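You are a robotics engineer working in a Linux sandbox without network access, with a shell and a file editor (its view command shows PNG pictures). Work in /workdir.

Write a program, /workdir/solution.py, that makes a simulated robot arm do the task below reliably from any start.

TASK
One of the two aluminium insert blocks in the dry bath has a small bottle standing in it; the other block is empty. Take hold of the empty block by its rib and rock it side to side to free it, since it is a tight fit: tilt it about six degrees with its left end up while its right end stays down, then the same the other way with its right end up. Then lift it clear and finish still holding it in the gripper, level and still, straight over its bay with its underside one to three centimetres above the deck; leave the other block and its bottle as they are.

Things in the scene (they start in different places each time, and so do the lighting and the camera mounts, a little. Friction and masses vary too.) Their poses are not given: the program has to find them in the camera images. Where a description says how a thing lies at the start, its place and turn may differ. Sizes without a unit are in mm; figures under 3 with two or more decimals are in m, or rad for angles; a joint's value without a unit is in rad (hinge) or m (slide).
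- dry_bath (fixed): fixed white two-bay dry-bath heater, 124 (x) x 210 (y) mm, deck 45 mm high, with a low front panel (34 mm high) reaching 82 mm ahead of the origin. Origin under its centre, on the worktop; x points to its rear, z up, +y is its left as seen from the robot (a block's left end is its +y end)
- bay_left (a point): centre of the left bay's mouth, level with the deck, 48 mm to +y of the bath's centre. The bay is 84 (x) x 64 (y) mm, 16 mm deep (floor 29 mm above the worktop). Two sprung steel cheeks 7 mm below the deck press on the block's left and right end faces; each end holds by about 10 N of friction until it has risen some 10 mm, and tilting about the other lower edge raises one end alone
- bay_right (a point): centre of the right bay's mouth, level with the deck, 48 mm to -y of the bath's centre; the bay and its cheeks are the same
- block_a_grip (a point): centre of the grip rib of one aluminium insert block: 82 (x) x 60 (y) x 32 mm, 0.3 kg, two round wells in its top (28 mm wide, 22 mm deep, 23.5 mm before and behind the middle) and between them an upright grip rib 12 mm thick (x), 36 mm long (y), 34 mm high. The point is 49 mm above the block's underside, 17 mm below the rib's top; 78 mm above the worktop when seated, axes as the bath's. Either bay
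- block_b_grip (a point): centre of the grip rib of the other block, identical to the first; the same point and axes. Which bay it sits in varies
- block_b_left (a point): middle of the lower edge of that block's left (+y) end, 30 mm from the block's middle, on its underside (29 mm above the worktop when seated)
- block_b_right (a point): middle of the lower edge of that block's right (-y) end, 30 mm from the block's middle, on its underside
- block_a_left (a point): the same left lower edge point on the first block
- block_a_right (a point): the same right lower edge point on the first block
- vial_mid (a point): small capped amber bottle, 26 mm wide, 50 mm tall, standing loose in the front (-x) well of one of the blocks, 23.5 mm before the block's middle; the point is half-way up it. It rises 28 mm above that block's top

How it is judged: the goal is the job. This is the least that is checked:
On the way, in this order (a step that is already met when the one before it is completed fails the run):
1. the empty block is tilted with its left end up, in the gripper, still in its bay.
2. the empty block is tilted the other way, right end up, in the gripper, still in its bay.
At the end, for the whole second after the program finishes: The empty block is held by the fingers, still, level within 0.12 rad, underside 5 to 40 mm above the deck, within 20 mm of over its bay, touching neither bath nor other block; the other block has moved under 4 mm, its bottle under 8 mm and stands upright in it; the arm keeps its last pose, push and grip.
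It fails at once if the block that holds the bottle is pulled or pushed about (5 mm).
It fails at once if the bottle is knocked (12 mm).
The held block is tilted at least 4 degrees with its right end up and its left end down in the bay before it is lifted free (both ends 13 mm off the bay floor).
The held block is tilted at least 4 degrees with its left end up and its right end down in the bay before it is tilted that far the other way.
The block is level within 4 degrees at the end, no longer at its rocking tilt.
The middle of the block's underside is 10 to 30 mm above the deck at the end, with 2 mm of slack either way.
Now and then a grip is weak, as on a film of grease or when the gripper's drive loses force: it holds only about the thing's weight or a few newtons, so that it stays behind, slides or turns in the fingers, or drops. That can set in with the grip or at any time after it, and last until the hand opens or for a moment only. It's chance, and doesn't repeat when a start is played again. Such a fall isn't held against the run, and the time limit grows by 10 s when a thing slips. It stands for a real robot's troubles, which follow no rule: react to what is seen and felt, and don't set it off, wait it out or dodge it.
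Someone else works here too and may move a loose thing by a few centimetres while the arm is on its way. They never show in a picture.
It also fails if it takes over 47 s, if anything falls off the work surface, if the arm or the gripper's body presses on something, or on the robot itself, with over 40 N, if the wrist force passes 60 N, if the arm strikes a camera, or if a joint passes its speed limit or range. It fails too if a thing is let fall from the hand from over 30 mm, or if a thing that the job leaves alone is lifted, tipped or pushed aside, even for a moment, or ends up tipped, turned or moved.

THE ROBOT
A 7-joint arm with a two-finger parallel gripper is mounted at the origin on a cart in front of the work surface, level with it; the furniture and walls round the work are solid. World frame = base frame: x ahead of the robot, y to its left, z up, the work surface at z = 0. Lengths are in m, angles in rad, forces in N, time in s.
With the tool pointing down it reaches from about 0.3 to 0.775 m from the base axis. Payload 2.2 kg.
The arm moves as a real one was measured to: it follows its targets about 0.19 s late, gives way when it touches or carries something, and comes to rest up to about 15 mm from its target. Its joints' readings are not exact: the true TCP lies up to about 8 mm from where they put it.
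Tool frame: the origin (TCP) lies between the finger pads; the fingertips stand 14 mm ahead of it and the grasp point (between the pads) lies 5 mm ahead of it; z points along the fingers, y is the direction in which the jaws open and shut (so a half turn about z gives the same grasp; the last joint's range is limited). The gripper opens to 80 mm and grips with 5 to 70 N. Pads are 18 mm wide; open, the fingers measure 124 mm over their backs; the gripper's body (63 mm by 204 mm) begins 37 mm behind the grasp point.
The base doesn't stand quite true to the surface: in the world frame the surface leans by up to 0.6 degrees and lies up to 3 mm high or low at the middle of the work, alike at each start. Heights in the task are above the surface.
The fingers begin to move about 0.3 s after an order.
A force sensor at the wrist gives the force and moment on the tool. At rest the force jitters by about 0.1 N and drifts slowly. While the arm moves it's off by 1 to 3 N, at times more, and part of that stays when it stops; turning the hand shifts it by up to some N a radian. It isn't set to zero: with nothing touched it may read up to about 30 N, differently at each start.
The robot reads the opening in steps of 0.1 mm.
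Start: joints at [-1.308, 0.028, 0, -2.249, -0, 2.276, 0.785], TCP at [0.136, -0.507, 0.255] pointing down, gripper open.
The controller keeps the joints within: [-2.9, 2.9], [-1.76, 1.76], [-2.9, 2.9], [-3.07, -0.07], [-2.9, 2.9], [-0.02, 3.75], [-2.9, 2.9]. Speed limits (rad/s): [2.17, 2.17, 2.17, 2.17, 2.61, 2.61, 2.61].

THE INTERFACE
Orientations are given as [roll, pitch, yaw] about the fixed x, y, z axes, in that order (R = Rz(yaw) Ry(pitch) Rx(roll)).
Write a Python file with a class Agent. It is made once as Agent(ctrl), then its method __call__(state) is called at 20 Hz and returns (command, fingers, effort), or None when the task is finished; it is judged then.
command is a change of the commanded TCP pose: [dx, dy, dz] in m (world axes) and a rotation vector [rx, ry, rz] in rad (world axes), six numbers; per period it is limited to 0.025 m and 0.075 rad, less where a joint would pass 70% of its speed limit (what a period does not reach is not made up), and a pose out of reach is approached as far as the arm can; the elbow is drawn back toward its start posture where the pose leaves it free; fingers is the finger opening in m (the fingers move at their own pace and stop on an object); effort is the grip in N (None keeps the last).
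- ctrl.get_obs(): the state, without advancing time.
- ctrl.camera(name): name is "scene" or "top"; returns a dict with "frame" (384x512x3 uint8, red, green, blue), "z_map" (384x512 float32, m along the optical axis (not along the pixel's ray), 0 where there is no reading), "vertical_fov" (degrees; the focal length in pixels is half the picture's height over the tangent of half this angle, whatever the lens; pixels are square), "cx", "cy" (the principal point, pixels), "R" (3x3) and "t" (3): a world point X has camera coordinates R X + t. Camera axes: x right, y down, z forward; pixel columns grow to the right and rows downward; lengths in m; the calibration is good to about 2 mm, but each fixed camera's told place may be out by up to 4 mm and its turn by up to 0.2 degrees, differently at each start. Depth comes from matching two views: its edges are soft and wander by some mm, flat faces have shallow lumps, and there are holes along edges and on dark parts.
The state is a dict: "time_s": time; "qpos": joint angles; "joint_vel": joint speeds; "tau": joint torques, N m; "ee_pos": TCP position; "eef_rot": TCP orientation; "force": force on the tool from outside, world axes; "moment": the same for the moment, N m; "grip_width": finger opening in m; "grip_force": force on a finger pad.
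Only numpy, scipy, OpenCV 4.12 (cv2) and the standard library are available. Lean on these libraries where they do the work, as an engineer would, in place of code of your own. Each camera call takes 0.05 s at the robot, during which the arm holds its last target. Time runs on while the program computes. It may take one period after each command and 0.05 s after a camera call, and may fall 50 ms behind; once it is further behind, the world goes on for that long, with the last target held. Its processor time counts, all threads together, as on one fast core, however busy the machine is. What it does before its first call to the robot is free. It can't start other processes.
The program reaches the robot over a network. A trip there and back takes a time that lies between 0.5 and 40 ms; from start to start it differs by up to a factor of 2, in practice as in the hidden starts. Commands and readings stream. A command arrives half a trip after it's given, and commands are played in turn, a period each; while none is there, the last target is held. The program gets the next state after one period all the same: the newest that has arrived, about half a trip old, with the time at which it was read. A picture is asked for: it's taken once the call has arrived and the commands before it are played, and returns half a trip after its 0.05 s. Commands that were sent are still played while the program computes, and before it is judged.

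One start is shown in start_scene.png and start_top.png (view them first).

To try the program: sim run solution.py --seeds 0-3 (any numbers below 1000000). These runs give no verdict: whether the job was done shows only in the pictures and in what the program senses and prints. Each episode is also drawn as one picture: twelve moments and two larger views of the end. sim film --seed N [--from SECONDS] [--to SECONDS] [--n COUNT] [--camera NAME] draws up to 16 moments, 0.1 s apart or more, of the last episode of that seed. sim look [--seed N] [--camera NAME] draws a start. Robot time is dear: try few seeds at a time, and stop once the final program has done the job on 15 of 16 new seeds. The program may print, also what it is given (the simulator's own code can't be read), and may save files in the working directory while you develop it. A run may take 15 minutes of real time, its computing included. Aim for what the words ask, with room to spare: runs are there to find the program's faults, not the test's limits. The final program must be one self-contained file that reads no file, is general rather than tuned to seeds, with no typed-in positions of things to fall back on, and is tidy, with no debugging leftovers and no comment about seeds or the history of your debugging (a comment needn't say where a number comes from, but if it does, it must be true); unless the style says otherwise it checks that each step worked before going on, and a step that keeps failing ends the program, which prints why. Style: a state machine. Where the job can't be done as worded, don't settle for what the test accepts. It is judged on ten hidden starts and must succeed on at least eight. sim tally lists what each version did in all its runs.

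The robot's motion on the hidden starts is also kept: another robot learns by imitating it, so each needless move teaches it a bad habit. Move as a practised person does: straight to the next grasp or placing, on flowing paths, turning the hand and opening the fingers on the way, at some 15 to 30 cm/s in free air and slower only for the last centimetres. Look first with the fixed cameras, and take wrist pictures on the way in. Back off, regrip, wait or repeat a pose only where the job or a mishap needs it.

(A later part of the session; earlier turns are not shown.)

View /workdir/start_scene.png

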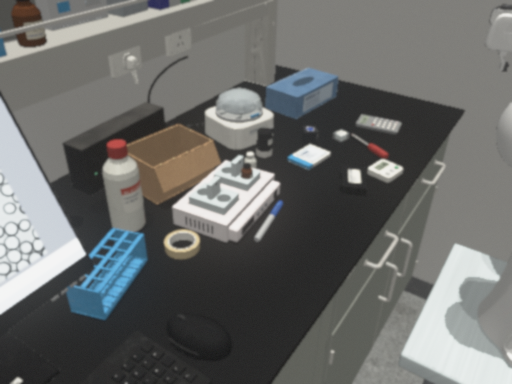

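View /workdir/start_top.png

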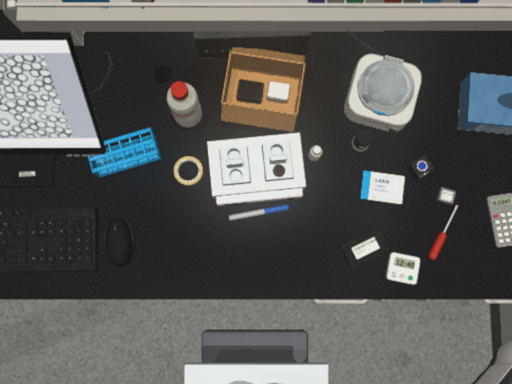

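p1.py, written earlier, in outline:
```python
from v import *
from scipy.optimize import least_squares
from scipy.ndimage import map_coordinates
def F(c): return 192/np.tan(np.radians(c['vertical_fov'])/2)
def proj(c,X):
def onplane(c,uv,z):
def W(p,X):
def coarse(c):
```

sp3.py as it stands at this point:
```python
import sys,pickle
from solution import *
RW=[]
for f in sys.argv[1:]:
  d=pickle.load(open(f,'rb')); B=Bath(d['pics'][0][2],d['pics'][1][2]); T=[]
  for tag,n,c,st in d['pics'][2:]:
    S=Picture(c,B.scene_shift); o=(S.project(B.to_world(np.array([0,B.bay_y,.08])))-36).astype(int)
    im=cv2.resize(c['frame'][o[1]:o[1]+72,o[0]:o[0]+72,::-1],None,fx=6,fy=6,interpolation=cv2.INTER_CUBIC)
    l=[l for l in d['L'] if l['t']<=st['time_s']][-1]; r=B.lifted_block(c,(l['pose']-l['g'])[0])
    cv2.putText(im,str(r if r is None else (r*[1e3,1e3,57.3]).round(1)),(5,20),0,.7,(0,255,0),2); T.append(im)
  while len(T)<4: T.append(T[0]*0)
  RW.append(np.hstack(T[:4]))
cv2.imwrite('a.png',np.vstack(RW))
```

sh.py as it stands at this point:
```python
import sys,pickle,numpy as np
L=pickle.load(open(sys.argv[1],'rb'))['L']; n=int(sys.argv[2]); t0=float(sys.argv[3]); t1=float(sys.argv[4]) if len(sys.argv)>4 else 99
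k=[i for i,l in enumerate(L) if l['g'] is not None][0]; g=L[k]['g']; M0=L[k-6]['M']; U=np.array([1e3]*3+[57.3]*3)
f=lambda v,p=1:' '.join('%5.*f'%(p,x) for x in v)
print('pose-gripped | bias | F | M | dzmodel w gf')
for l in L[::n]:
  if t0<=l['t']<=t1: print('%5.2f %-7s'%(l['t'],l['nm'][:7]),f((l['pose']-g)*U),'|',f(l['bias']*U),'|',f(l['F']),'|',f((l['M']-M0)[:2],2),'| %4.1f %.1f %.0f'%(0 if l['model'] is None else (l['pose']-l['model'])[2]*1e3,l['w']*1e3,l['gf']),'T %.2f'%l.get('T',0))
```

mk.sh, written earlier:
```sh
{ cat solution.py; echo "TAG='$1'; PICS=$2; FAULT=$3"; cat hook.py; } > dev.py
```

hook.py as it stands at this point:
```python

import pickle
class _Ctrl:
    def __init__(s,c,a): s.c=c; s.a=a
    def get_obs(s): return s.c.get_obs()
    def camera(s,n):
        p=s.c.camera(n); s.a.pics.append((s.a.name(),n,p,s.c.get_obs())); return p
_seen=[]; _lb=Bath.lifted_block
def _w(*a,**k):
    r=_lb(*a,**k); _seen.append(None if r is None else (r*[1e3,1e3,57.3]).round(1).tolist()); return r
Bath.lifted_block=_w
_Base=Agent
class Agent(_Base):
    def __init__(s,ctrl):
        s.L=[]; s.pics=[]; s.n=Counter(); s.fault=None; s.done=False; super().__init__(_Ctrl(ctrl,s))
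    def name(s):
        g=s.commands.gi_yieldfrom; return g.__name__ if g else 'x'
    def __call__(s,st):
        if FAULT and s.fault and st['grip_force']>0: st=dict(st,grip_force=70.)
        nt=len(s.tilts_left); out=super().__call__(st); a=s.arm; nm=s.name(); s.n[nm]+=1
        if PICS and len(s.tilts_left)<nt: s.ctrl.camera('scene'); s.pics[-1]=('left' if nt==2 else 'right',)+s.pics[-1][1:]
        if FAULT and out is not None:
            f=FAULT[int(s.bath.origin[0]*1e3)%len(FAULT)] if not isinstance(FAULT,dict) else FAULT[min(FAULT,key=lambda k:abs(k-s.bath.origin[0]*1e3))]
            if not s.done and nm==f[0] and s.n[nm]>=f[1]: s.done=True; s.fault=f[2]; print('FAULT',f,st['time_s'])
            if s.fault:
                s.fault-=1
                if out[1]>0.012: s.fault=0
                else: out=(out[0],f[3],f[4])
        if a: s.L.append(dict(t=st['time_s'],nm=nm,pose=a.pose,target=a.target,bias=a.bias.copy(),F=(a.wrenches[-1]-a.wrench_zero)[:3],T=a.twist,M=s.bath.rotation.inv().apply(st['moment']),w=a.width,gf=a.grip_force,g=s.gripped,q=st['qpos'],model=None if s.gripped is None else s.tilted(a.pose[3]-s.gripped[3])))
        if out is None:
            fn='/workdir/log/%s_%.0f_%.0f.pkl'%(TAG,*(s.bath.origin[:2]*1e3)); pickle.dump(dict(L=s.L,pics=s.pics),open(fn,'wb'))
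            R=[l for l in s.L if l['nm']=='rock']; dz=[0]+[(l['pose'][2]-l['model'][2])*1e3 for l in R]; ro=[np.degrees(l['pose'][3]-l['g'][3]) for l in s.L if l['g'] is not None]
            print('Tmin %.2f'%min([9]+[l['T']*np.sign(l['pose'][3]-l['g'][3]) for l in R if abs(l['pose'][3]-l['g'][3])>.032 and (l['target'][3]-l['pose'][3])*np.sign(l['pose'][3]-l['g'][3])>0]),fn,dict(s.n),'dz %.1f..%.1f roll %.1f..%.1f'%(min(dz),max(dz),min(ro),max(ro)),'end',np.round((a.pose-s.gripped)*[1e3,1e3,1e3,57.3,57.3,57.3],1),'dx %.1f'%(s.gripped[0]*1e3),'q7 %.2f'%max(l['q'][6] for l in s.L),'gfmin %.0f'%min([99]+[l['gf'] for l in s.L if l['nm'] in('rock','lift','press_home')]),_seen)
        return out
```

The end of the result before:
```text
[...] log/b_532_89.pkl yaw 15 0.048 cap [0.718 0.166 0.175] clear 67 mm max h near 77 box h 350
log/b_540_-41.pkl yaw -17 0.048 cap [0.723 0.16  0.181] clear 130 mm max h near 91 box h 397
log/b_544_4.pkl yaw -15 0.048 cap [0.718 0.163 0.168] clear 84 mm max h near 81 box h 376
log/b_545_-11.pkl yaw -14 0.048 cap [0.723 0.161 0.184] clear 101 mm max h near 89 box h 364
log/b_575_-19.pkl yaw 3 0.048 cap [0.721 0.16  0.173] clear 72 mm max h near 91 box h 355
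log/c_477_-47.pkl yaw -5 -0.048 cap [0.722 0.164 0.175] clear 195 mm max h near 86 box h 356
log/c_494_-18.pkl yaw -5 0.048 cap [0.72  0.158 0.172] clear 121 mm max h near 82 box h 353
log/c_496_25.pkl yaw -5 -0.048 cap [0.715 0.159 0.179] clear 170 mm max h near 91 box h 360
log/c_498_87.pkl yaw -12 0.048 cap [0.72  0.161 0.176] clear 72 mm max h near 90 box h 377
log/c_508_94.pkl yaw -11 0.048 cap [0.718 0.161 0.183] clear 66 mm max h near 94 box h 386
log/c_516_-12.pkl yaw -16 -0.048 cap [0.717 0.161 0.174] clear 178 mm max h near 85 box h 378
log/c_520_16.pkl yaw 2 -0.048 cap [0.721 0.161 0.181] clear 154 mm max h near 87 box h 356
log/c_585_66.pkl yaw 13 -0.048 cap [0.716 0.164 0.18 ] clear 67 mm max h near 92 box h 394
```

```bash
cd /workdir; mkdir -p looks; time (for s in $(seq 200 259); do p=$(sim look --seed $s --camera top | grep -o '/workdir[^ ]*png' | head -1); [ -n "$p" ] && cp $p looks/$s.png; done); ls looks | wc -l; cat > cl2.py <<'E'
from p1 import *
c0=D[0]['top'][0]; out=[]
for f in sorted(glob.glob('looks/*.png')):
    im=cv2.imread(f)[...,::-1]; im=cv2.resize(im,(512,384),interpolation=cv2.INTER_AREA); c=dict(c0,frame=im); p,e=coarse(c); r=im.astype(int)
    v,u=np.nonzero((r[...,0]>2.2*r[...,1])&(r[...,0]>120)); m=(u>130)&(u<230)&(v>45)&(v<130); cap=onplane(c,np.array([[np.median(u[m]),np.median(v[m])]]),.177)[0]
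    p[:2]+=[.72,.161]-cap[:2]; q=W([0,0,-p[2]],np.array([.72-p[0],.161-p[1],0]))-[0,.048,0]
    out.append((np.hypot(max(abs(q[0])-.102,0),max(abs(q[1])-.045,0))-.03,*p,e[0],int(f[6:9])))
o=np.array(sorted(out)); np.set_printoptions(suppress=True,precision=3); print(o[:6]); print(o.min(0),o.max(0))
E
python cl2.py
```

```text
60
[[  0.033   0.546   0.089  -0.109   5.173 229.   ]
 [  0.046   0.561   0.043   0.177   1.309 226.   ]
 [  0.051   0.555   0.05    0.183   8.11  215.   ]
 [  0.051   0.546   0.071   0.115   2.829 221.   ]
 [  0.054   0.548   0.023   0.012   1.497 201.   ]
 [  0.055   0.583   0.004  -0.172   3.579 225.   ]]
[  0.033   0.429  -0.059  -0.297   0.406 200.   ] [  0.183   0.585   0.148   0.292  10.056 259.   ]

real	7m32.080s
user	0m4.020s
sys	0m1.478s
```

```bash
cd /workdir; python - <<'E'
h=open('hook.py').read()
h=h.replace("        if FAULT and s.fault and st","""        if hasattr(s,'after'):
            s.after.append(st['ee_pos'])
            if len(s.after)<20: return np.zeros(6),0.0,None
            A=np.array(s.after); print('after: max speed %.1f mm/s, moved %.1f mm'%(np.linalg.norm(np.diff(A,axis=0),axis=1).max()*2e4,np.linalg.norm(A[-1]-A[0])*1e3)); return None
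        if FAULT and s.fault and st""")
h=h.replace("        return out","            s.after=[]; return np.zeros(6),0.0,None\n        return out")
h=h.replace("if out[1]>0.012: s.fault=0","if out[1]>0.012 and f[2]>100: s.fault=0")
open('hook.py','w').write(h)
E
sh mk.sh g False "{498:('lift',24,5,0.0135,70),516:('lift',10,3,0.0124,70),508:('rock',5,4,0.0124,70),585:('rock',33,4,0.0124,70),520:('lift',22,7,0.0135,70)}"; sim run dev.py --seeds 10-14; python sp3.py log/g_498* log/g_516* log/g_520*
```

View /workdir/a.png

```text
seed 10: ran (18.2 s, 0.29 s of it while the program computed)
  peaks (forces smoothed over 0.04 s; joint_speed as a share of its limit): {'wrist_N': 13.66, 'joint_speed': 0.26}
  printed:
    FAULT ('lift', 24, 5, 0.0135, 70) 9.35
    lift: the block is not where the hand should hold it; trying again
    Holding the block 20 mm above the deck, 1.0 degrees from level
    Tmin 0.21 /workdir/log/g_498_87.pkl {'approach': 84, 'grip': 26, 'press_home': 7, 'rock': 55, 'lift': 58, 'inspect': 3, 'set_down': 6, 'regrasp': 32, 'trim': 34, 'x': 1} dz -0.5..1.3 roll -15.5..6.3 end [  3.4  10.9  26.9 -15.5  -0.3   0. ] dx 4.4 q7 0.79 gfmin 69 [[4.7, 40.3, 15.6], [2.2, 35.8, -1.6], [2.2, 35.7, -1.0]]
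    after: max speed 0.5 mm/s, moved 0.2 mm
seed 11: ran (17.12 s, 0.26 s of it while the program computed)
  peaks (forces smoothed over 0.04 s; joint_speed as a share of its limit): {'wrist_N': 17.35, 'joint_speed': 0.4}
  printed:
    FAULT ('lift', 10, 3, 0.0124, 70) 7.9917
    lift: the grip gave way; trying again
    grasp: the fingertips met something; trying again
    Holding the block 21 mm above the deck, 0.0 degrees from level
    Tmin 0.20 /workdir/log/g_516_-12.pkl {'approach': 72, 'grip': 20, 'press_home': 7, 'rock': 55, 'lift': 55, 'set_down': 4, 'regrasp': 46, 'inspect': 2, 'trim': 24, 'x': 1} dz -0.9..0.4 roll -6.3..6.3 end [-3.6  0.2 24.1 -0.1  0.7  0.1] dx 5.2 q7 2.77 gfmin 67 [[0.0, 47.8, 0.3], [-0.3, 36.2, 0.0], [0.0, 36.5, 0.0]]
    after: max speed 0.2 mm/s, moved 0.0 mm
seed 12: ran (17.4 s, 0.17 s of it while the program computed)
  peaks (forces smoothed over 0.04 s; joint_speed as a share of its limit): {'wrist_N': 27.11, 'joint_speed': 0.26}
  printed:
    FAULT ('rock', 5, 4, 0.0124, 70) 5.5917
    rock: the rib slipped in the fingers; trying again
    rock: the grip does not hold; trying again
    Holding the block 20 mm above the deck, 0.3 degrees from level
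    Tmin 0.26 /workdir/log/g_508_94.pkl {'approach': 84, 'grip': 35, 'press_home': 19, 'rock': 66, 'reseat': 30, 'regrasp': 26, 'lift': 33, 'inspect': 1, 'x': 1} dz -0.6..0.6 roll -6.5..6.2 end [-0.9 -0.4 38.  -0.2  0.4  0.1] dx 4.0 q7 0.79 gfmin 70 [[-1.7, 36.3, -0.3], [-1.9, 36.3, -0.3]]
    after: max speed 0.5 mm/s, moved 0.1 mm
seed 13: ran (19.54 s, 0.38 s of it while the program computed)
  peaks (forces smoothed over 0.04 s; joint_speed as a share of its limit): {'wrist_N': 14.14, 'joint_speed': 0.34}
  printed:
    FAULT ('lift', 22, 7, 0.0135, 70) 8.65
    lift: the block is not where the hand should hold it; trying again
    Holding the block 20 mm above the deck, 0.0 degrees from level
    Tmin 0.32 /workdir/log/g_520_16.pkl {'approach': 74, 'grip': 24, 'press_home': 7, 'rock': 53, 'lift': 86, 'inspect': 4, 'regrasp': 33, 'trim': 48, 'x': 1} dz -0.5..0.2 roll -12.2..6.3 end [ -1.4   6.4  26.4 -12.2  -0.6   0.1] dx 3.3 q7 2.63 gfmin 0 [[3.6, 41.7, 9.9], [0.8, 37.2, 2.5], [0.8, 35.5, 0.0], [0.3, 35.7, 0.0]]
    after: max speed 0.4 mm/s, moved 0.1 mm
seed 14: ran (15.39 s, 0.16 s of it while the program computed)
  peaks (forces smoothed over 0.04 s; joint_speed as a share of its limit): {'wrist_N': 21.74, 'joint_speed': 0.28}
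  printed:
    FAULT ('rock', 33, 4, 0.0124, 70) 6.8417
    rock: the rib slipped in the fingers; trying again
    Holding the block 22 mm above the deck, 0.3 degrees from level
    Tmin 0.34 /workdir/log/g_585_66.pkl {'approach': 81, 'grip': 24, 'press_home': 18, 'rock': 61, 'reseat': 30, 'regrasp': 10, 'lift': 29, 'inspect': 1, 'x': 1} dz -1.2..0.5 roll -6.1..6.2 end [-2.6  1.6 37.7 -0.1 -0.2  0.2] dx 1.8 q7 2.31 gfmin 70 [[1.4, 37.5, 0.0], [1.4, 37.5, -0.3]]
    after: max speed 0.4 mm/s, moved 0.2 mm
seed 10 drawn, picture: /workdir/pics/film_39_10.png
seed 11 drawn, picture: /workdir/pics/film_39_11.png
seed 12 drawn, picture: /workdir/pics/film_39_12.png
seed 13 drawn, picture: /workdir/pics/film_39_13.png
seed 14 drawn, picture: /workdir/pics/film_39_14.png
5 run
```

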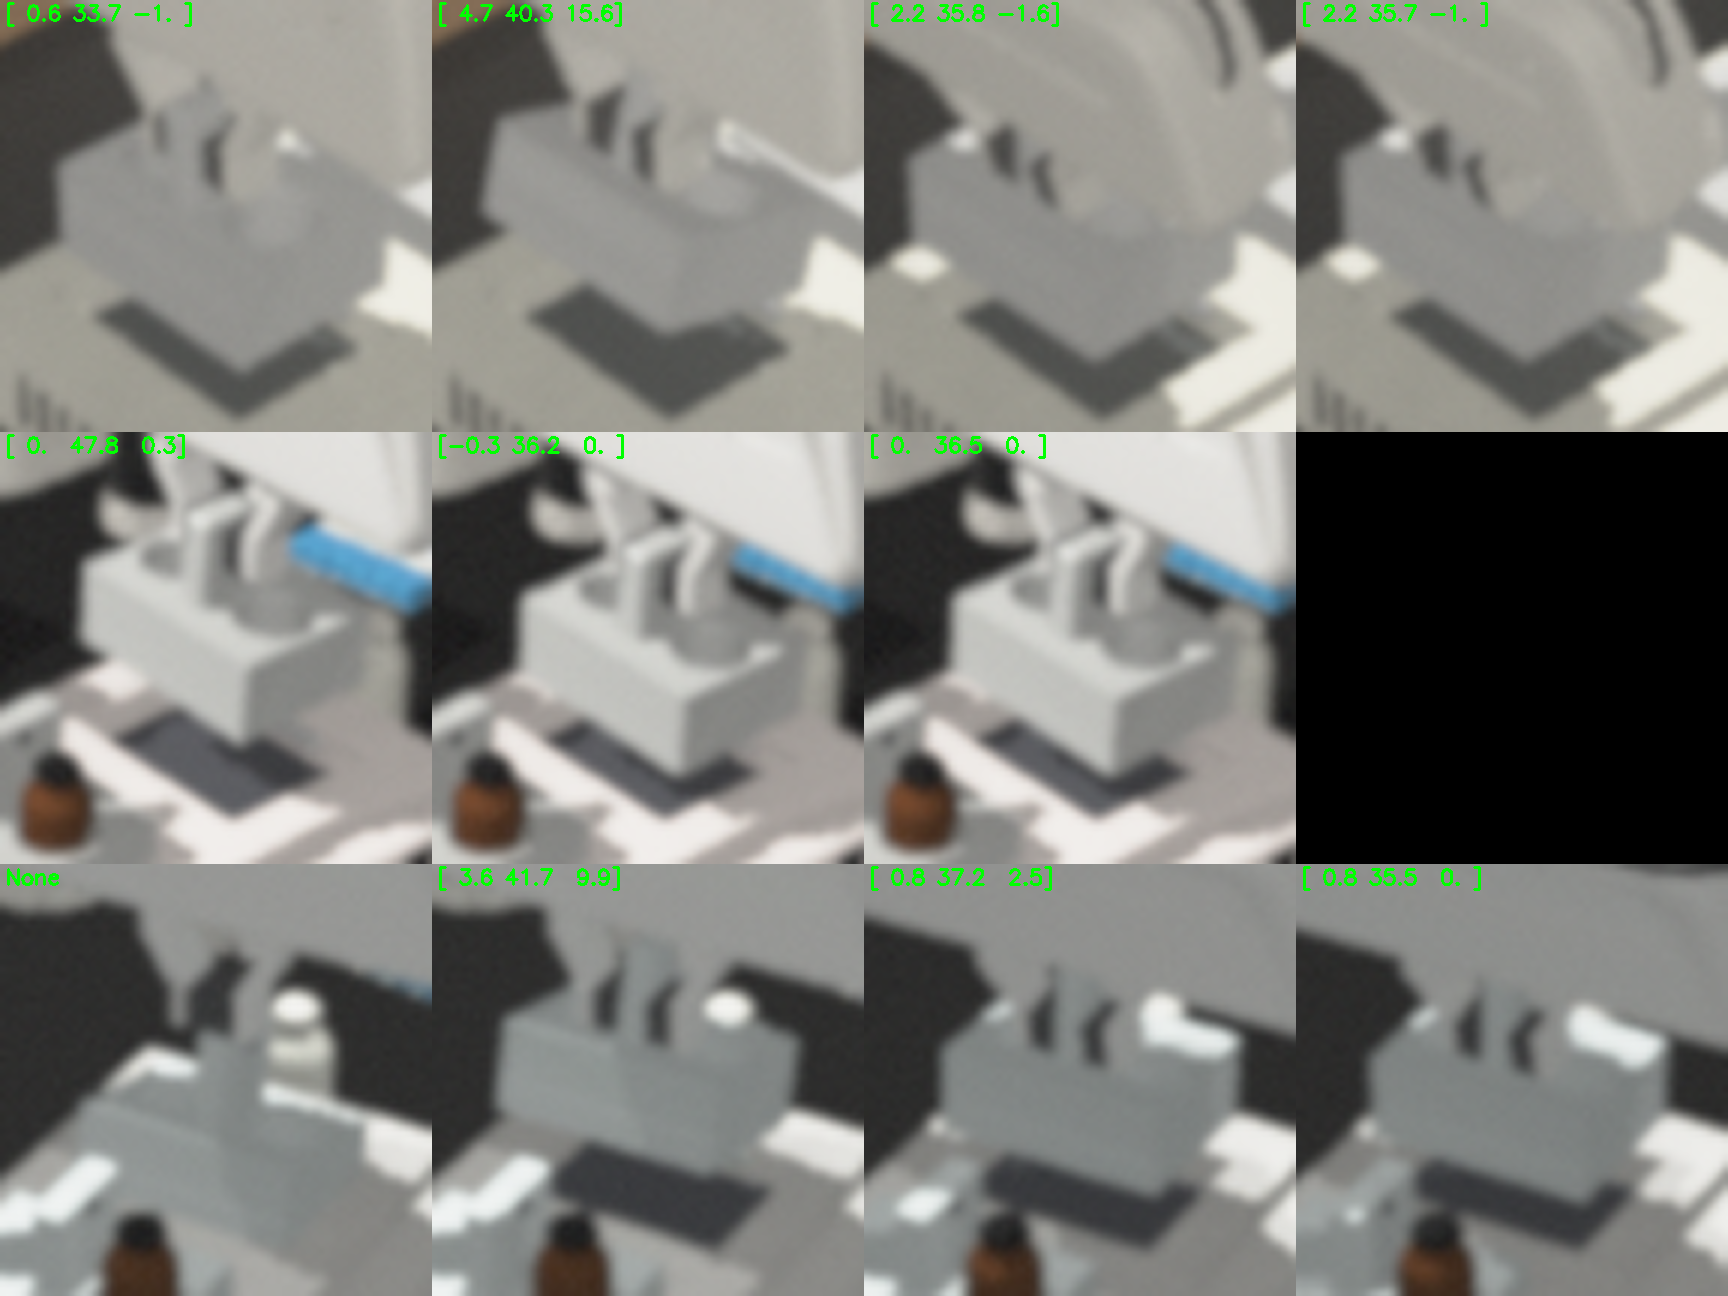

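```bash
cd /workdir; python sh.py log/g_508* 1 8.0 9.6 | cut -c1-150
```

```bash
cd /workdir; sed -n '255,620p' solution.py
```

```text
pose-gripped | bias | F | M | dzmodel w gf
 8.04 grip      2.9  -0.0   0.0   0.2  -0.0   0.0 |  -0.4  -1.4   4.4   0.1   0.4   0.4 |  -0.4   0.1   0.0 | -0.03  0.02 |  0.4 46.4 0 T 0.03
 8.09 grip      3.3   0.1   0.9   0.3  -0.1   0.0 |  -0.9  -1.6   4.5   0.1   0.5   0.4 |  -0.3   0.1   0.1 | -0.01  0.02 |  1.2 41.9 0 T 0.03
 8.14 grip      3.5   0.2   1.5   0.4  -0.2   0.1 |  -1.4  -1.8   4.5   0.1   0.5   0.4 |   0.1  -0.3  -0.0 | -0.01  0.00 |  1.8 37.1 0 T -0.03
 8.19 grip      3.6   0.3   1.7   0.4  -0.2   0.1 |  -1.9  -1.9   4.5   0.1   0.6   0.4 |   0.1   0.3   0.0 |  0.00  0.03 |  2.1 32.2 0 T -0.01
 8.24 grip      3.5   0.3   1.8   0.4  -0.1   0.1 |  -1.9  -1.9   4.5   0.1   0.6   0.4 |   0.4   0.3  -0.2 | -0.02  0.01 |  2.1 27.1 0 T 0.06
 8.29 grip      3.3   0.1   1.7   0.4  -0.1   0.1 |  -1.9  -1.9   4.5   0.1   0.6   0.4 |   0.2  -0.2   0.0 | -0.02  0.02 |  2.0 22.2 0 T 0.01
 8.34 grip      3.1   0.1   1.6   0.4   0.0   0.0 |  -1.9  -1.9   4.5   0.1   0.6   0.4 |  -1.0  -0.0   0.9 |  0.03  0.29 |  1.9 17.3 1 T -0.04
 8.39 grip      1.0   0.0   1.7   0.2   0.4   0.1 |  -1.9  -1.9   4.5   0.1   0.6   0.4 |  -4.3  -0.6   0.4 | -0.08  1.11 |  2.1 12.2 2 T -0.05
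 8.44 grip      0.4  -0.0   1.6   0.2   0.4   0.1 |  -1.9  -1.9   4.5   0.1   0.6   0.4 |  -1.1   0.9   1.0 |  0.21  0.27 |  2.0 11.6 70 T -0.04
 8.49 press_h   0.4  -0.0   1.6   0.2   0.4   0.0 |  -2.5  -2.8  -1.5   0.2   0.6   0.3 |  -0.7   0.7   0.3 |  0.12  0.17 |  0.0 11.6 70 T -0.00
 8.54 press_h   0.4  -0.0   1.6   0.2   0.4   0.0 |  -2.6  -2.8  -7.6   0.2   0.6   0.3 |  -0.5   0.5   0.3 |  0.08  0.14 | -0.0 11.6 70 T 0.01
 8.59 regrasp   0.4  -0.0   1.6   0.3   0.4   0.0 |  -1.4  -1.8   4.5   0.1   0.5   0.4 |  -0.5   0.2  -0.2 |  0.02  0.10 | -0.0 11.7 52 T 0.02
 8.64 regrasp   0.4  -0.0   1.6   0.3   0.5  -0.0 |  -1.4  -1.8   4.5   0.1   0.5   0.4 |  -0.1   0.7   1.0 |  0.09  0.06 | -0.1 12.0 11 T 0.04
 8.69 regrasp   0.3  -0.1   1.4   0.3   0.5  -0.0 |  -1.4  -1.8   4.5   0.1   0.5   0.4 |   0.9   0.5   0.3 |  0.06 -0.21 | -0.2 12.0 8 T 0.05
 8.74 regrasp   0.4  -0.3   1.4   0.2   0.5  -0.0 |  -1.4  -1.8   4.5   0.1   0.5   0.4 |  -0.6   0.6   0.4 |  0.06  0.19 | -0.2 12.0 7 T 0.05
 8.79 regrasp   0.4  -0.3   1.4   0.2   0.5  -0.0 |  -1.4  -1.8   4.5   0.1   0.5   0.4 |  -0.7   0.4   0.4 |  0.03  0.16 | -0.2 12.0 7 T 0.05
 8.84 regrasp   0.4  -0.3   1.4   0.2   0.5  -0.0 |  -1.4  -1.8   4.5   0.1   0.5   0.4 |  -0.6   0.4   0.4 |  0.03  0.13 | -0.2 12.0 7 T 0.05
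 8.89 regrasp   0.4  -0.3   1.4   0.2   0.5  -0.0 |  -1.4  -1.8   4.5   0.1   0.5   0.4 |  -0.6   0.3   0.5 |  0.02  0.13 | -0.2 12.0 7 T 0.04
 8.94 regrasp   0.4  -0.3   1.4   0.2   0.5  -0.0 |  -1.4  -1.8   4.5   0.1   0.5   0.4 |   0.0  -0.0   0.2 | -0.03  0.04 | -0.2 13.6 0 T 0.02
 8.99 regrasp   0.5  -0.5   1.4   0.2   0.5  -0.0 |  -1.4  -1.8   4.5   0.1   0.5   0.4 |   0.2   0.2   0.1 | -0.01  0.02 | -0.2 17.5 0 T 0.03
 9.04 regrasp   0.6  -0.7   1.4   0.2   0.5  -0.0 |  -1.4  -1.8   4.5   0.1   0.5   0.4 |   0.3   0.2   0.4 | -0.03  0.03 | -0.2 22.0 0 T 0.05
 9.09 regrasp   0.7  -1.0   1.4   0.2   0.5  -0.0 |  -1.4  -1.6   4.5   0.1   0.5   0.4 |   0.2  -0.2  -0.2 | -0.00  0.02 | -0.3 27.0 0 T -0.01
 9.14 regrasp   0.8  -1.2   1.4   0.2   0.5  -0.0 |  -1.5  -1.5   4.6   0.1   0.5   0.4 |   0.2  -0.1  -0.2 | -0.03  0.04 | -0.3 31.9 0 T -0.02
 9.19 regrasp   0.8  -1.3   1.4   0.2   0.4  -0.0 |  -1.5  -1.3   4.6   0.1   0.5   0.4 |   0.1  -0.3  -0.0 | -0.01  0.00 | -0.3 36.8 0 T -0.03
 9.24 regrasp   0.8  -1.3   1.4   0.2   0.5  -0.0 |  -1.6  -1.1   4.7   0.1   0.5   0.4 |   0.1  -0.2  -0.0 | -0.03  0.02 | -0.3 41.9 0 T -0.04
 9.29 regrasp   0.8  -1.1   1.4   0.2   0.5  -0.0 |  -1.7  -0.9   4.7   0.1   0.5   0.4 |   0.1  -0.0  -0.2 | -0.02  0.02 | -0.3 46.8 0 T -0.00
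 9.34 regrasp   0.6  -0.9   1.4   0.2   0.5   0.0 |  -1.7  -0.8   4.7   0.1   0.5   0.4 |   0.0  -0.0  -0.1 | -0.01  0.03 | -0.3 50.2 0 T 0.00
 9.39 grip      0.5  -0.6   1.4   0.2   0.5   0.0 |  -1.7  -0.7   4.8   0.1   0.5   0.4 |  -0.1  -0.0  -0.0 | -0.01  0.03 | -0.3 51.3 0 T -0.00
 9.44 grip      0.4  -0.4   1.4   0.3   0.5   0.0 |  -1.7  -0.7   4.8   0.1   0.5   0.4 |  -0.1  -0.0  -0.1 | -0.01  0.04 | -0.3 50.2 0 T -0.00
 9.49 grip      0.4  -0.3   1.4   0.3   0.5   0.0 |  -1.7  -0.8   4.9   0.2   0.5   0.4 |   0.0  -0.0   0.0 |  0.01  0.02 | -0.3 46.5 0 T -0.01
 9.54 grip      0.4  -0.4   1.4   0.3   0.5   0.0 |  -1.7  -0.8   4.9   0.2   0.5   0.4 |   0.1  -0.1  -0.0 |  0.01  0.02 | -0.3 41.9 0 T -0.02
 9.59 grip      0.4  -0.5   1.3   0.3   0.5   0.0 |  -1.7  -0.9   4.9   0.2   0.5   0.4 |   0.1  -0.0  -0.0 |  0.00  0.03 | -0.3 37.1 0 T -0.01
```

```text
            return placed(edges, self.rotation * Rotation.from_euler("x", poses[:, 2:]), origins)

        def dark_below(poses):
            edge = block_at(poses, BLOCK_UNDERSIDE)[..., :3]
            above, below = edge + (0, 0, 0.003), edge - (0, 0, 0.003)
            contrast = 1 - scene.sample(grey, below) / scene.sample(grey, above)
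            return (np.clip(3 * contrast, -1, 1) * scene.sample(window, below)).mean(1)

        def score(poses):
            return (scene.edge_match(block_at(poses, BLOCK_EDGES)) + 0.3 * dark_below(poses)
                    - 0.2 * abs(poses[:, 2]))

        centre, reach = ((0, RISE + 0.003, 0), (3, 12, 6)) if near is None else (near, (1, 3, 1))
        pose, _ = search(score, np.array(centre), (0.0025, 0.0015, 0.05), reach)
        # Depth tells a lifted block's underside from a seated block's top edge.
        face = block_at(pose[None], BLOCK_LEFT_FACE)[..., :3]
        depth = scene.sample(cv2.medianBlur(scene.depth, 5), face)
        depth_error = np.median(depth - face @ scene.R[2] - scene.t[2])
        return pose if dark_below(pose[None])[0] > 0.15 and abs(depth_error) < 0.018 else None


# ---------------------------------------------------------------- arm

class Arm:
    """Follows poses in the bath's frame, making up for the arm's give."""

    def __init__(self, state, bath, hand_yaw):
        self.bath = bath
        self.hand = Rotation.from_euler("xyz", [np.pi, 0, hand_yaw - bath.yaw])
        self.wrench_zero = np.zeros(6)
        self.wrenches = deque(maxlen=6)
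        self.sense(state)
        self.target = self.pose.copy()          # where the hand should be
        self.commanded = self.pose.copy()       # what the controller has been told
        self.bias = np.zeros(6)                 # added to the target
        self.history = deque(maxlen=LAG_PERIODS + 1)
        self.opening = OPENING

    def sense(self, state):
        to_bath = self.bath.rotation.inv()
        turn = to_bath * Rotation.from_euler("xyz", state["eef_rot"]) * self.hand.inv()
        self.pose = np.r_[to_bath.apply(state["ee_pos"] - self.bath.origin), turn.as_euler("xyz")]
        self.wrenches.append(to_bath.apply([state["force"], state["moment"]]).ravel())
        self.width, self.grip_force = state["grip_width"], state["grip_force"]
        self.joint_speed = np.abs(state["joint_vel"]).max()

    def zero_force(self):
        self.wrench_zero = np.median(self.wrenches, axis=0)

    @property
    def wrench(self):
        return np.mean(list(self.wrenches)[-2:], axis=0) - self.wrench_zero

    @property
    def press(self):
        """Force with which the hand pushes down."""
        return self.wrench[Z]

    @property
    def twist(self):
        """Roll moment that the pads pass on to the rib."""
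        return SENSOR_HEIGHT * self.wrench[Y] - self.wrench[ROLL]

    def rebase(self):
        """Take the present pose as the target, without changing the command."""
        self.target = self.pose.copy()
        self.bias = self.commanded - self.target
        self.history.clear()

    def keep_pressing(self, force):
        self.bias[Z] += 3.0 * DT * (self.press - force) / STIFFNESS

    def give_way(self):
        """Let the bay's walls decide where the hand is across the rib."""
        self.bias[X] += 2.5 * DT * self.wrench[X] / STIFFNESS

    def follow(self, target, feedback=1.0):
        """One period's command. feedback weights the correction on each axis."""
        self.target = target
        self.history.append(target)
        error = feedback * (self.history[0] - self.pose)
        self.bias += DT * error * (3, 3, 3, 3, 2, 1.5)
        return self._command(target + self.bias + 0.6 * error)

    def hold(self):
        return self._command(self.commanded)

    def _command(self, pose):
        change = pose - self.commanded
        excess = max(1, np.linalg.norm(change[:3]) / 0.024, np.linalg.norm(change[3:]) / 0.072)
        before, self.commanded = self.commanded, self.commanded + change / excess
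        turn = (Rotation.from_euler("xyz", self.commanded[3:])
                * Rotation.from_euler("xyz", before[3:]).inv())
        step = self.bath.rotation.apply([change[:3] / excess, turn.as_rotvec()])
        return step.ravel(), self.opening, GRIP_FORCE


# ---------------------------------------------------------------- the job

class Agent:
    """Each state is a generator that yields commands and returns the next state."""

    def __init__(self, ctrl):
        self.ctrl = ctrl
        self.bath = self.arm = None
        self.grasp = None               # hand pose at which to close on the rib
        self.gripped = None             # hand pose when the grip was made
        self.unloaded_bias = None       # the arm's bias just before that
        self.tilts_left = [TILT, -TILT]
        self.trims = 0                  # since the last grip
        self.tries = Counter()
        self.commands = self.run()

    def __call__(self, state):
        if self.arm:
            self.arm.sense(state)
        return next(self.commands, None)

    def run(self):
        try:
            state = self.look()
            while state:
                state = yield from state()
        except GiveUp as reason:
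            print("Stopped:", reason)

    def mishap(self, step, what):
        self.tries[step] += 1
        if self.tries[step] >= MAX_TRIES:
            raise GiveUp(f"{step} failed {MAX_TRIES} times: {what}")
        print(f"{step}: {what}; trying again")

    def on_rib(self):
        return abs(self.arm.width - RIB_THICKNESS) < 0.003

    def firm(self):
        return self.on_rib() and self.arm.grip_force > 0.85 * GRIP_FORCE

    def unload(self):
        """Stay where the hand is and stop pushing or pulling."""
        self.arm.rebase()
        self.arm.bias = self.unloaded_bias.copy()

    def glide(self, goal, seconds, feedback=1.0):
        start, periods = self.arm.target, round(seconds / DT)
        for i in range(1, periods + 1):
            yield self.arm.follow(start + (goal - start) * ease(i / periods), feedback)

    def settle(self):
        """Close in on the target and come to rest."""
        arm, calm = self.arm, 0
        for _ in range(30):
            error = np.abs(arm.target - arm.pose)
            arrived = np.all(error[:YAW] < (0.004, 0.004, 0.0025, 0.012, 0.02))
            calm = calm + 1 if arrived and arm.joint_speed < 0.03 else 0
            if calm == 3:
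                break
            yield arm.hold() if arrived else arm.follow(arm.target, 0.6)

    def look(self):
        """Find the bath and the empty block, and choose which way round to turn the hand."""
        for attempt in range(1, MAX_TRIES + 1):
            try:
                self.bath = Bath(self.ctrl.camera("top"), self.ctrl.camera("scene"))
                break
            except GiveUp:
                if attempt == MAX_TRIES:
                    raise
        self.grasp = np.array([0, self.bath.bay_y, GRASP_Z, 0, 0, 0])
        x, y, _ = self.bath.to_world(self.grasp[:3])
        hand_yaw = self.bath.yaw - np.pi / 2
        if np.arctan2(y, x) - hand_yaw + np.pi / 4 > WRIST_LIMIT:
            hand_yaw += np.pi
        self.arm = Arm(self.ctrl.get_obs(), self.bath, hand_yaw)
        return self.approach

    def approach(self):
        """Sweep to above the rib and curve down onto it."""
        arm = self.arm
        start, above = arm.target, self.grasp + HOVER * AXIS[Z]
        cruise = round(np.linalg.norm((above - start)[:3]) / CRUISE / DT)
        speed = np.convolve(np.ones(cruise), np.hanning(18)[1:-1])
        progress = np.cumsum(speed) / speed.sum()
        end = len(progress) - 1

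        def path(i):
            sweep = start + (above - start) * progress[min(i, end)]
            return sweep - HOVER * AXIS[Z] * ease((i - end + 9) / 24)

        for i in range(end):
            yield arm.follow(path(i), np.clip((i - end + 7) / 8, 0, 1))
        return (yield from self.descend([path(i) for i in range(end, end + 16)]))

    def descend(self, path):
        """Follow the last of the way to the grasp, feeling for anything under the fingertips."""
        arm = self.arm
        arm.zero_force()
        for i in range(len(path) + 40):
            error = np.abs(arm.pose - self.grasp)
            if i >= len(path) and error[:3].max() < 0.004:
                return self.grip
            if error[Z] < 0.015 and error[:2].max() < 0.005:
                arm.opening = 0.0       # the fingers start late, about when the hand arrives
            if arm.press > 8:
                self.mishap("grasp", "the fingertips met something")
                arm.opening = OPENING
                if error[Z] < 0.015:
                    self.grasp[Z] = arm.pose[Z] + TIP_GAP
                arm.rebase()
                arm.bias[Z] = 0
                yield from self.glide(arm.target + TIP_GAP * AXIS[Z], 0.5)
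                return self.regrasp
            yield arm.follow(path[min(i, len(path) - 1)])
        self.mishap("grasp", "the hand did not reach the rib")
        return self.regrasp

    def regrasp(self):
        """Open the fingers and go back to the grasp pose."""
        arm = self.arm
        arm.opening = OPENING
        for _ in range(20):
            if arm.width > 2 * RIB_THICKNESS:
                break
            yield arm.follow(arm.target, 0)
        start = arm.target
        periods = round((0.3 + 20 * np.linalg.norm((self.grasp - start)[:3])) / DT)
        return (yield from self.descend(
            [start + (self.grasp - start) * ease(i / periods) for i in range(1, periods + 1)]))

    def grip(self):
        """Close on the rib; the arm gives way so that the fingers centre on it."""
        arm = self.arm
        arm.opening = 0.0
        for i in range(30):
            if self.firm():
                break
            untouched = arm.grip_force == 0 and arm.width > 2.5 * RIB_THICKNESS
            if untouched:
                arm.zero_force()
                self.unloaded_bias = arm.bias.copy()
            yield arm.follow(self.grasp, float(untouched))
        if not self.firm():
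            self.mishap("grasp", f"closed to {arm.width * 1000:.0f} mm with {arm.grip_force:.0f} N")
            if not self.on_rib():
                # Too wide: the tips are caught in the wells. Too narrow: they are above the rib.
                self.grasp[Z] += 0.006 * np.sign(arm.width - RIB_THICKNESS)
            return self.regrasp
        yield arm.hold()
        arm.rebase()
        self.gripped = arm.pose.copy()
        self.grasp[X] = arm.pose[X]
        self.trims = 0
        return self.press_home if self.tilts_left else self.lift

    def press_home(self):
        """Press down: closing on the rib can leave the block a little off the floor."""
        arm = self.arm
        for i in range(40):
            if not self.firm() or arm.pose[Z] < self.gripped[Z] - 0.004:
                break
            if i > 6 and arm.press > 0.8 * PRESS:
                self.gripped = arm.pose.copy()
                arm.rebase()
                return self.rock
            if i < 2:
                arm.bias[Z] -= 0.5 * PRESS / STIFFNESS
            arm.keep_pressing(PRESS)
            arm.give_way()
            yield arm.follow(arm.target, 0)
        self.mishap("rock", "the grip does not hold")
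        self.unload()
        return self.regrasp

    def tilted(self, angle):
        """Hand pose with the block tilted: low edge on the floor, centred between the cheeks."""
        height = GRASP_Z - BAY_FLOOR
        rise = BLOCK_HALF_Y * abs(np.sin(angle)) - height * (1 - np.cos(angle))
        return self.gripped + (0, -(height - CHEEK_HEIGHT) * np.sin(angle), rise, angle, 0, 0)

    def follows_hand(self, roll, side):
        """Whether the block is turning with the hand towards that side (+1 or -1).

        If it is, it pushes the pressing hand up and resists with a moment.
        """
        arm = self.arm
        sunk = arm.pose[Z] < self.tilted(roll)[Z] - 0.0017
        slack = side * roll > 0.3 * TILT and side * arm.twist < 0.1
        return self.firm() and not sunk and not slack

    def rock(self):
        """Tilt each way in turn, pressing so that the low end stays down."""
        arm = self.arm
        angle = 0.0
        while self.tilts_left:
            start, goal = angle, self.tilts_left[0]
            periods = round((0.4 + 5.5 * abs(goal - start)) / DT)
            for i in range(1, periods + 50):
                roll = arm.pose[ROLL] - self.gripped[ROLL]
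                if not self.follows_hand(roll, np.sign(goal)):
                    self.mishap("rock", "the rib slipped in the fingers")
                    return self.reseat
                if i > periods and roll / goal > 0.95 and arm.press > 0.4 * PRESS:
                    break
                arm.keep_pressing(PRESS)
                arm.give_way()
                angle = start + (goal - start) * ease(i / periods)
                yield arm.follow(self.tilted(angle), AXIS[ROLL])
            else:
                self.mishap("rock", "the block would not tilt")
                return self.reseat
            self.tilts_left.pop(0)
        return self.lift

    def reseat(self):
        """Loosen the grip and push the block flat with the fingertips, to rock from level again."""
        arm = self.arm
        arm.opening = RIB_THICKNESS + 0.003
        start, goal = arm.target, self.gripped - TIP_GAP * AXIS[Z]
        for i in range(1, 70):
            level = abs(arm.pose[ROLL] - goal[ROLL]) < 0.03
            if i > 22 and level and arm.press > 0.8 * SEATING_PRESS:
                break
            loose = i > FINGER_DELAY
            arm.keep_pressing(SEATING_PRESS if loose else PRESS)
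            yield arm.follow(start + (goal - start) * ease((i - FINGER_DELAY) / 14),
                             loose * (AXIS[ROLL] + AXIS[PITCH]))
        else:
            raise GiveUp("the block cannot be pushed back into its bay")
        self.grasp[Z] = arm.pose[Z] + TIP_GAP
        arm.rebase()
        start, loaded = arm.target, arm.bias.copy()
        for i in range(1, 9):
            arm.bias = loaded + (self.unloaded_bias - loaded) * ease(i / 6)
            if i == 4:
                arm.opening = OPENING
            yield arm.follow(start + (self.grasp - start) * ease(i / 8), 0)
        return self.regrasp

    def lift(self):
        """Level the block while drawing it out of the cheeks; bring it to rest above the bay."""
        arm = self.arm
        start, start_bias = arm.target, arm.bias[Z]
        # A block that was put back or dropped may stand a little proud of the floor.
        goal = self.gripped + (RISE - 0.003 * (self.tries["lift"] > 0)) * AXIS[Z]
        carrying_bias = self.unloaded_bias[Z] + CARRY_SAG
        periods, free = 25, False
        for i in range(1, periods + 80):
            if not self.firm():
                self.mishap("lift", "the grip gave way")
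                return self.set_down
            risen = arm.pose[Z] - self.gripped[Z]
            if not free and risen > CHEEK_HEIGHT:
                free, arm.bias[Z] = True, carrying_bias
            if free and i > periods:
                yield from self.settle()
                return self.inspect
            if arm.press < -40:
                break
            if not free and i <= 5:
                arm.bias[Z] += (carrying_bias + 0.5 * CARRY_SAG - start_bias) / 5
            if not free:
                arm.give_way()
            target = start + (goal - start) * ease(i / 17)
            target[Z] = start[Z] + (goal[Z] - start[Z]) * ease(i / periods)
            clear = 0.5 * (risen > DECK - BAY_FLOOR)
            yield arm.follow(target, np.array([clear, clear, 0.4 if free else 1, 1, clear, 0]))
```

```bash
cd /workdir; python - <<'E'
s=open('solution.py').read()
def rep(a,b):
    global s
    assert s.count(a)==1,a
    s=s.replace(a,b)
rep("self.unloaded_bias = None       # the arm's bias just before that","self.unloaded_bias = np.zeros(6)    # the arm's bias just before that")
rep("self.grasp = None               # hand","self.grasp = None                   # hand")
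rep("self.gripped = None             # hand","self.gripped = None                 # hand")
rep("self.trims = 0                  # since","self.trims = 0                      # since")
rep("def glide(self, goal, seconds, feedback=1.0):","def glide(self, goal, seconds):")
rep("ease(i / periods), feedback)","ease(i / periods))")
rep('''"""Close in on the target and come to rest."""''','''"""Bring the held block to rest at the target."""''')
rep("if calm == 3:","if calm == 3 or not self.firm():")
rep('''        for i in range(30):
            if self.firm():
                break
''','''        squeezing = 0
        for _ in range(30):
            squeezing += self.on_rib()
            if self.firm() or squeezing > 6:
                break
''')
rep('''        """Close on the rib; the arm gives way so that the fingers centre on it."""''','''        """Close on the rib; the arm's give lets the fingers centre on it."""''')
rep("            if not free and i <= 5:\n                arm.bias[Z] += (carrying_bias + 0.5 * CARRY_SAG - start_bias) / 5\n            if not free:\n                arm.give_way()\n",
    "            if not free:\n                arm.give_way()\n                if i <= 5:\n                    arm.bias[Z] += (carrying_bias + 0.5 * CARRY_SAG - start_bias) / 5\n")
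rep("        if np.arctan2(y, x) - hand_yaw + np.pi / 4 > WRIST_LIMIT:","        last_joint = np.arctan2(y, x) - hand_yaw + np.pi / 4\n        if last_joint > WRIST_LIMIT:")
open('solution.py','w').write(s)
E
sed -n 1,62p solution.py; sim run solution.py --seeds 1000-1007
```

```text
"""Rock the empty insert block of a dry bath free and hold it above its bay.

States:  look -> approach -> grip -> press_home -> rock -> lift -> inspect -> finished
Mishaps: reseat (slip while rocking), set_down (slip while carrying),
         regrasp (open and take the rib again), trim (correct the held pose).

Poses are [x, y, z, roll, pitch, yaw] in the bath's frame, in m and rad. A hand
with zero angles points down with its jaws across the rib. Positive roll raises
the left end.
"""
from collections import Counter, deque

import cv2
import numpy as np
from scipy.spatial.transform import Rotation

DT = 0.05
X, Y, Z, ROLL, PITCH, YAW = range(6)
AXIS = np.eye(6)

# The bath and its blocks.
DECK = 0.045
BAY_FLOOR = 0.029
BAY_Y = 0.048
BLOCK_HALF_Y = 0.030
BLOCK_HEIGHT = 0.032
CHEEK_HEIGHT = 0.009            # above the bay floor
RIB_THICKNESS = 0.012
BOTTLE_X, BOTTLE_TOP = -0.0235, 0.089

# The job.
TIP_GAP = 0.010                 # between the fingertips and the block's top
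GRASP_Z = BAY_FLOOR + BLOCK_HEIGHT + TIP_GAP + 0.014    # of the TCP
HOVER = 0.055                   # the way in stays this far above the grasp
TILT = np.radians(6.2)
RISE = DECK + 0.020 - BAY_FLOOR
OPENING = 0.052
GRIP_FORCE = 70.0
PRESS = 8.0                     # N, keeps the low end down while rocking
SEATING_PRESS = 20.0            # N, pushes a tilted block flat again
CRUISE = 0.28                   # m/s
MAX_TRIES = 5

# The arm.
LAG_PERIODS = 5
FINGER_DELAY = 6                # periods
STIFFNESS = 850.0               # N/m, roughly
SENSOR_HEIGHT = 0.22            # of the point that moments refer to, above the pads
CARRY_SAG = 0.010               # under the block's weight
WRIST_LIMIT = 2.62              # of the last joint, with room left for rocking


class GiveUp(Exception):
    """A step cannot be completed."""


def ease(u):
    """Minimum-jerk progress for u in 0..1."""
    u = np.clip(u, 0.0, 1.0)
    return u ** 3 * (10 - 15 * u + 6 * u * u)


seed 1000: ran (11.0 s, 0.12 s of it while the program computed)
  peaks (forces smoothed over 0.04 s; joint_speed as a share of its limit): {'wrist_N': 11.29, 'joint_speed': 0.33}
  printed:
    Holding the block 20 mm above the deck, 0.3 degrees from level
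seed 1001: ran (11.02 s, 0.38 s of it while the program computed)
  peaks (forces smoothed over 0.04 s; joint_speed as a share of its limit): {'wrist_N': 14.42, 'joint_speed': 0.33}
  printed:
    Holding the block 19 mm above the deck, 0.6 degrees from level
seed 1002: ran (10.85 s, 0.17 s of it while the program computed)
  peaks (forces smoothed over 0.04 s; joint_speed as a share of its limit): {'wrist_N': 11.94, 'joint_speed': 0.32}
  printed:
    Holding the block 20 mm above the deck, 0.3 degrees from level
seed 1003: ran (10.86 s, 0.23 s of it while the program computed)
  peaks (forces smoothed over 0.04 s; joint_speed as a share of its limit): {'wrist_N': 14.38, 'joint_speed': 0.35}
  printed:
    Holding the block 19 mm above the deck, 0.6 degrees from level
seed 1004: ran (10.52 s, 0.23 s of it while the program computed)
  peaks (forces smoothed over 0.04 s; joint_speed as a share of its limit): {'wrist_N': 15.38, 'joint_speed': 0.36}
  printed:
    Holding the block 19 mm above the deck, 0.0 degrees from level
seed 1005: ran (10.44 s, 0.12 s of it while the program computed)
  peaks (forces smoothed over 0.04 s; joint_speed as a share of its limit): {'wrist_N': 17.06, 'joint_speed': 0.35}
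  printed:
    Holding the block 20 mm above the deck, 2.9 degrees from level
seed 1006: ran (10.77 s, 0.2 s of it while the program computed)
  peaks (forces smoothed over 0.04 s; joint_speed as a share of its limit): {'wrist_N': 16.29, 'joint_speed': 0.42}
  printed:
    Holding the block 19 mm above the deck, 0.3 degrees from level
seed 1007: ran (10.93 s, 0.49 s of it while the program computed)
  peaks (forces smoothed over 0.04 s; joint_speed as a share of its limit): {'wrist_N': 17.37, 'joint_speed': 0.4}
  printed:
    Holding the block 20 mm above the deck, 0.6 degrees from level
seed 1000 drawn, picture: /workdir/pics/film_47_1000.png
seed 1001 drawn, picture: /workdir/pics/film_47_1001.png
seed 1002 drawn, picture: /workdir/pics/film_47_1002.png
seed 1003 drawn, picture: /workdir/pics/film_47_1003.png
seed 1004 drawn, picture: /workdir/pics/film_47_1004.png
seed 1005 drawn, picture: /workdir/pics/film_47_1005.png
seed 1006 drawn, picture: /workdir/pics/film_47_1006.png
seed 1007 drawn, picture: /workdir/pics/film_47_1007.png
8 run
```

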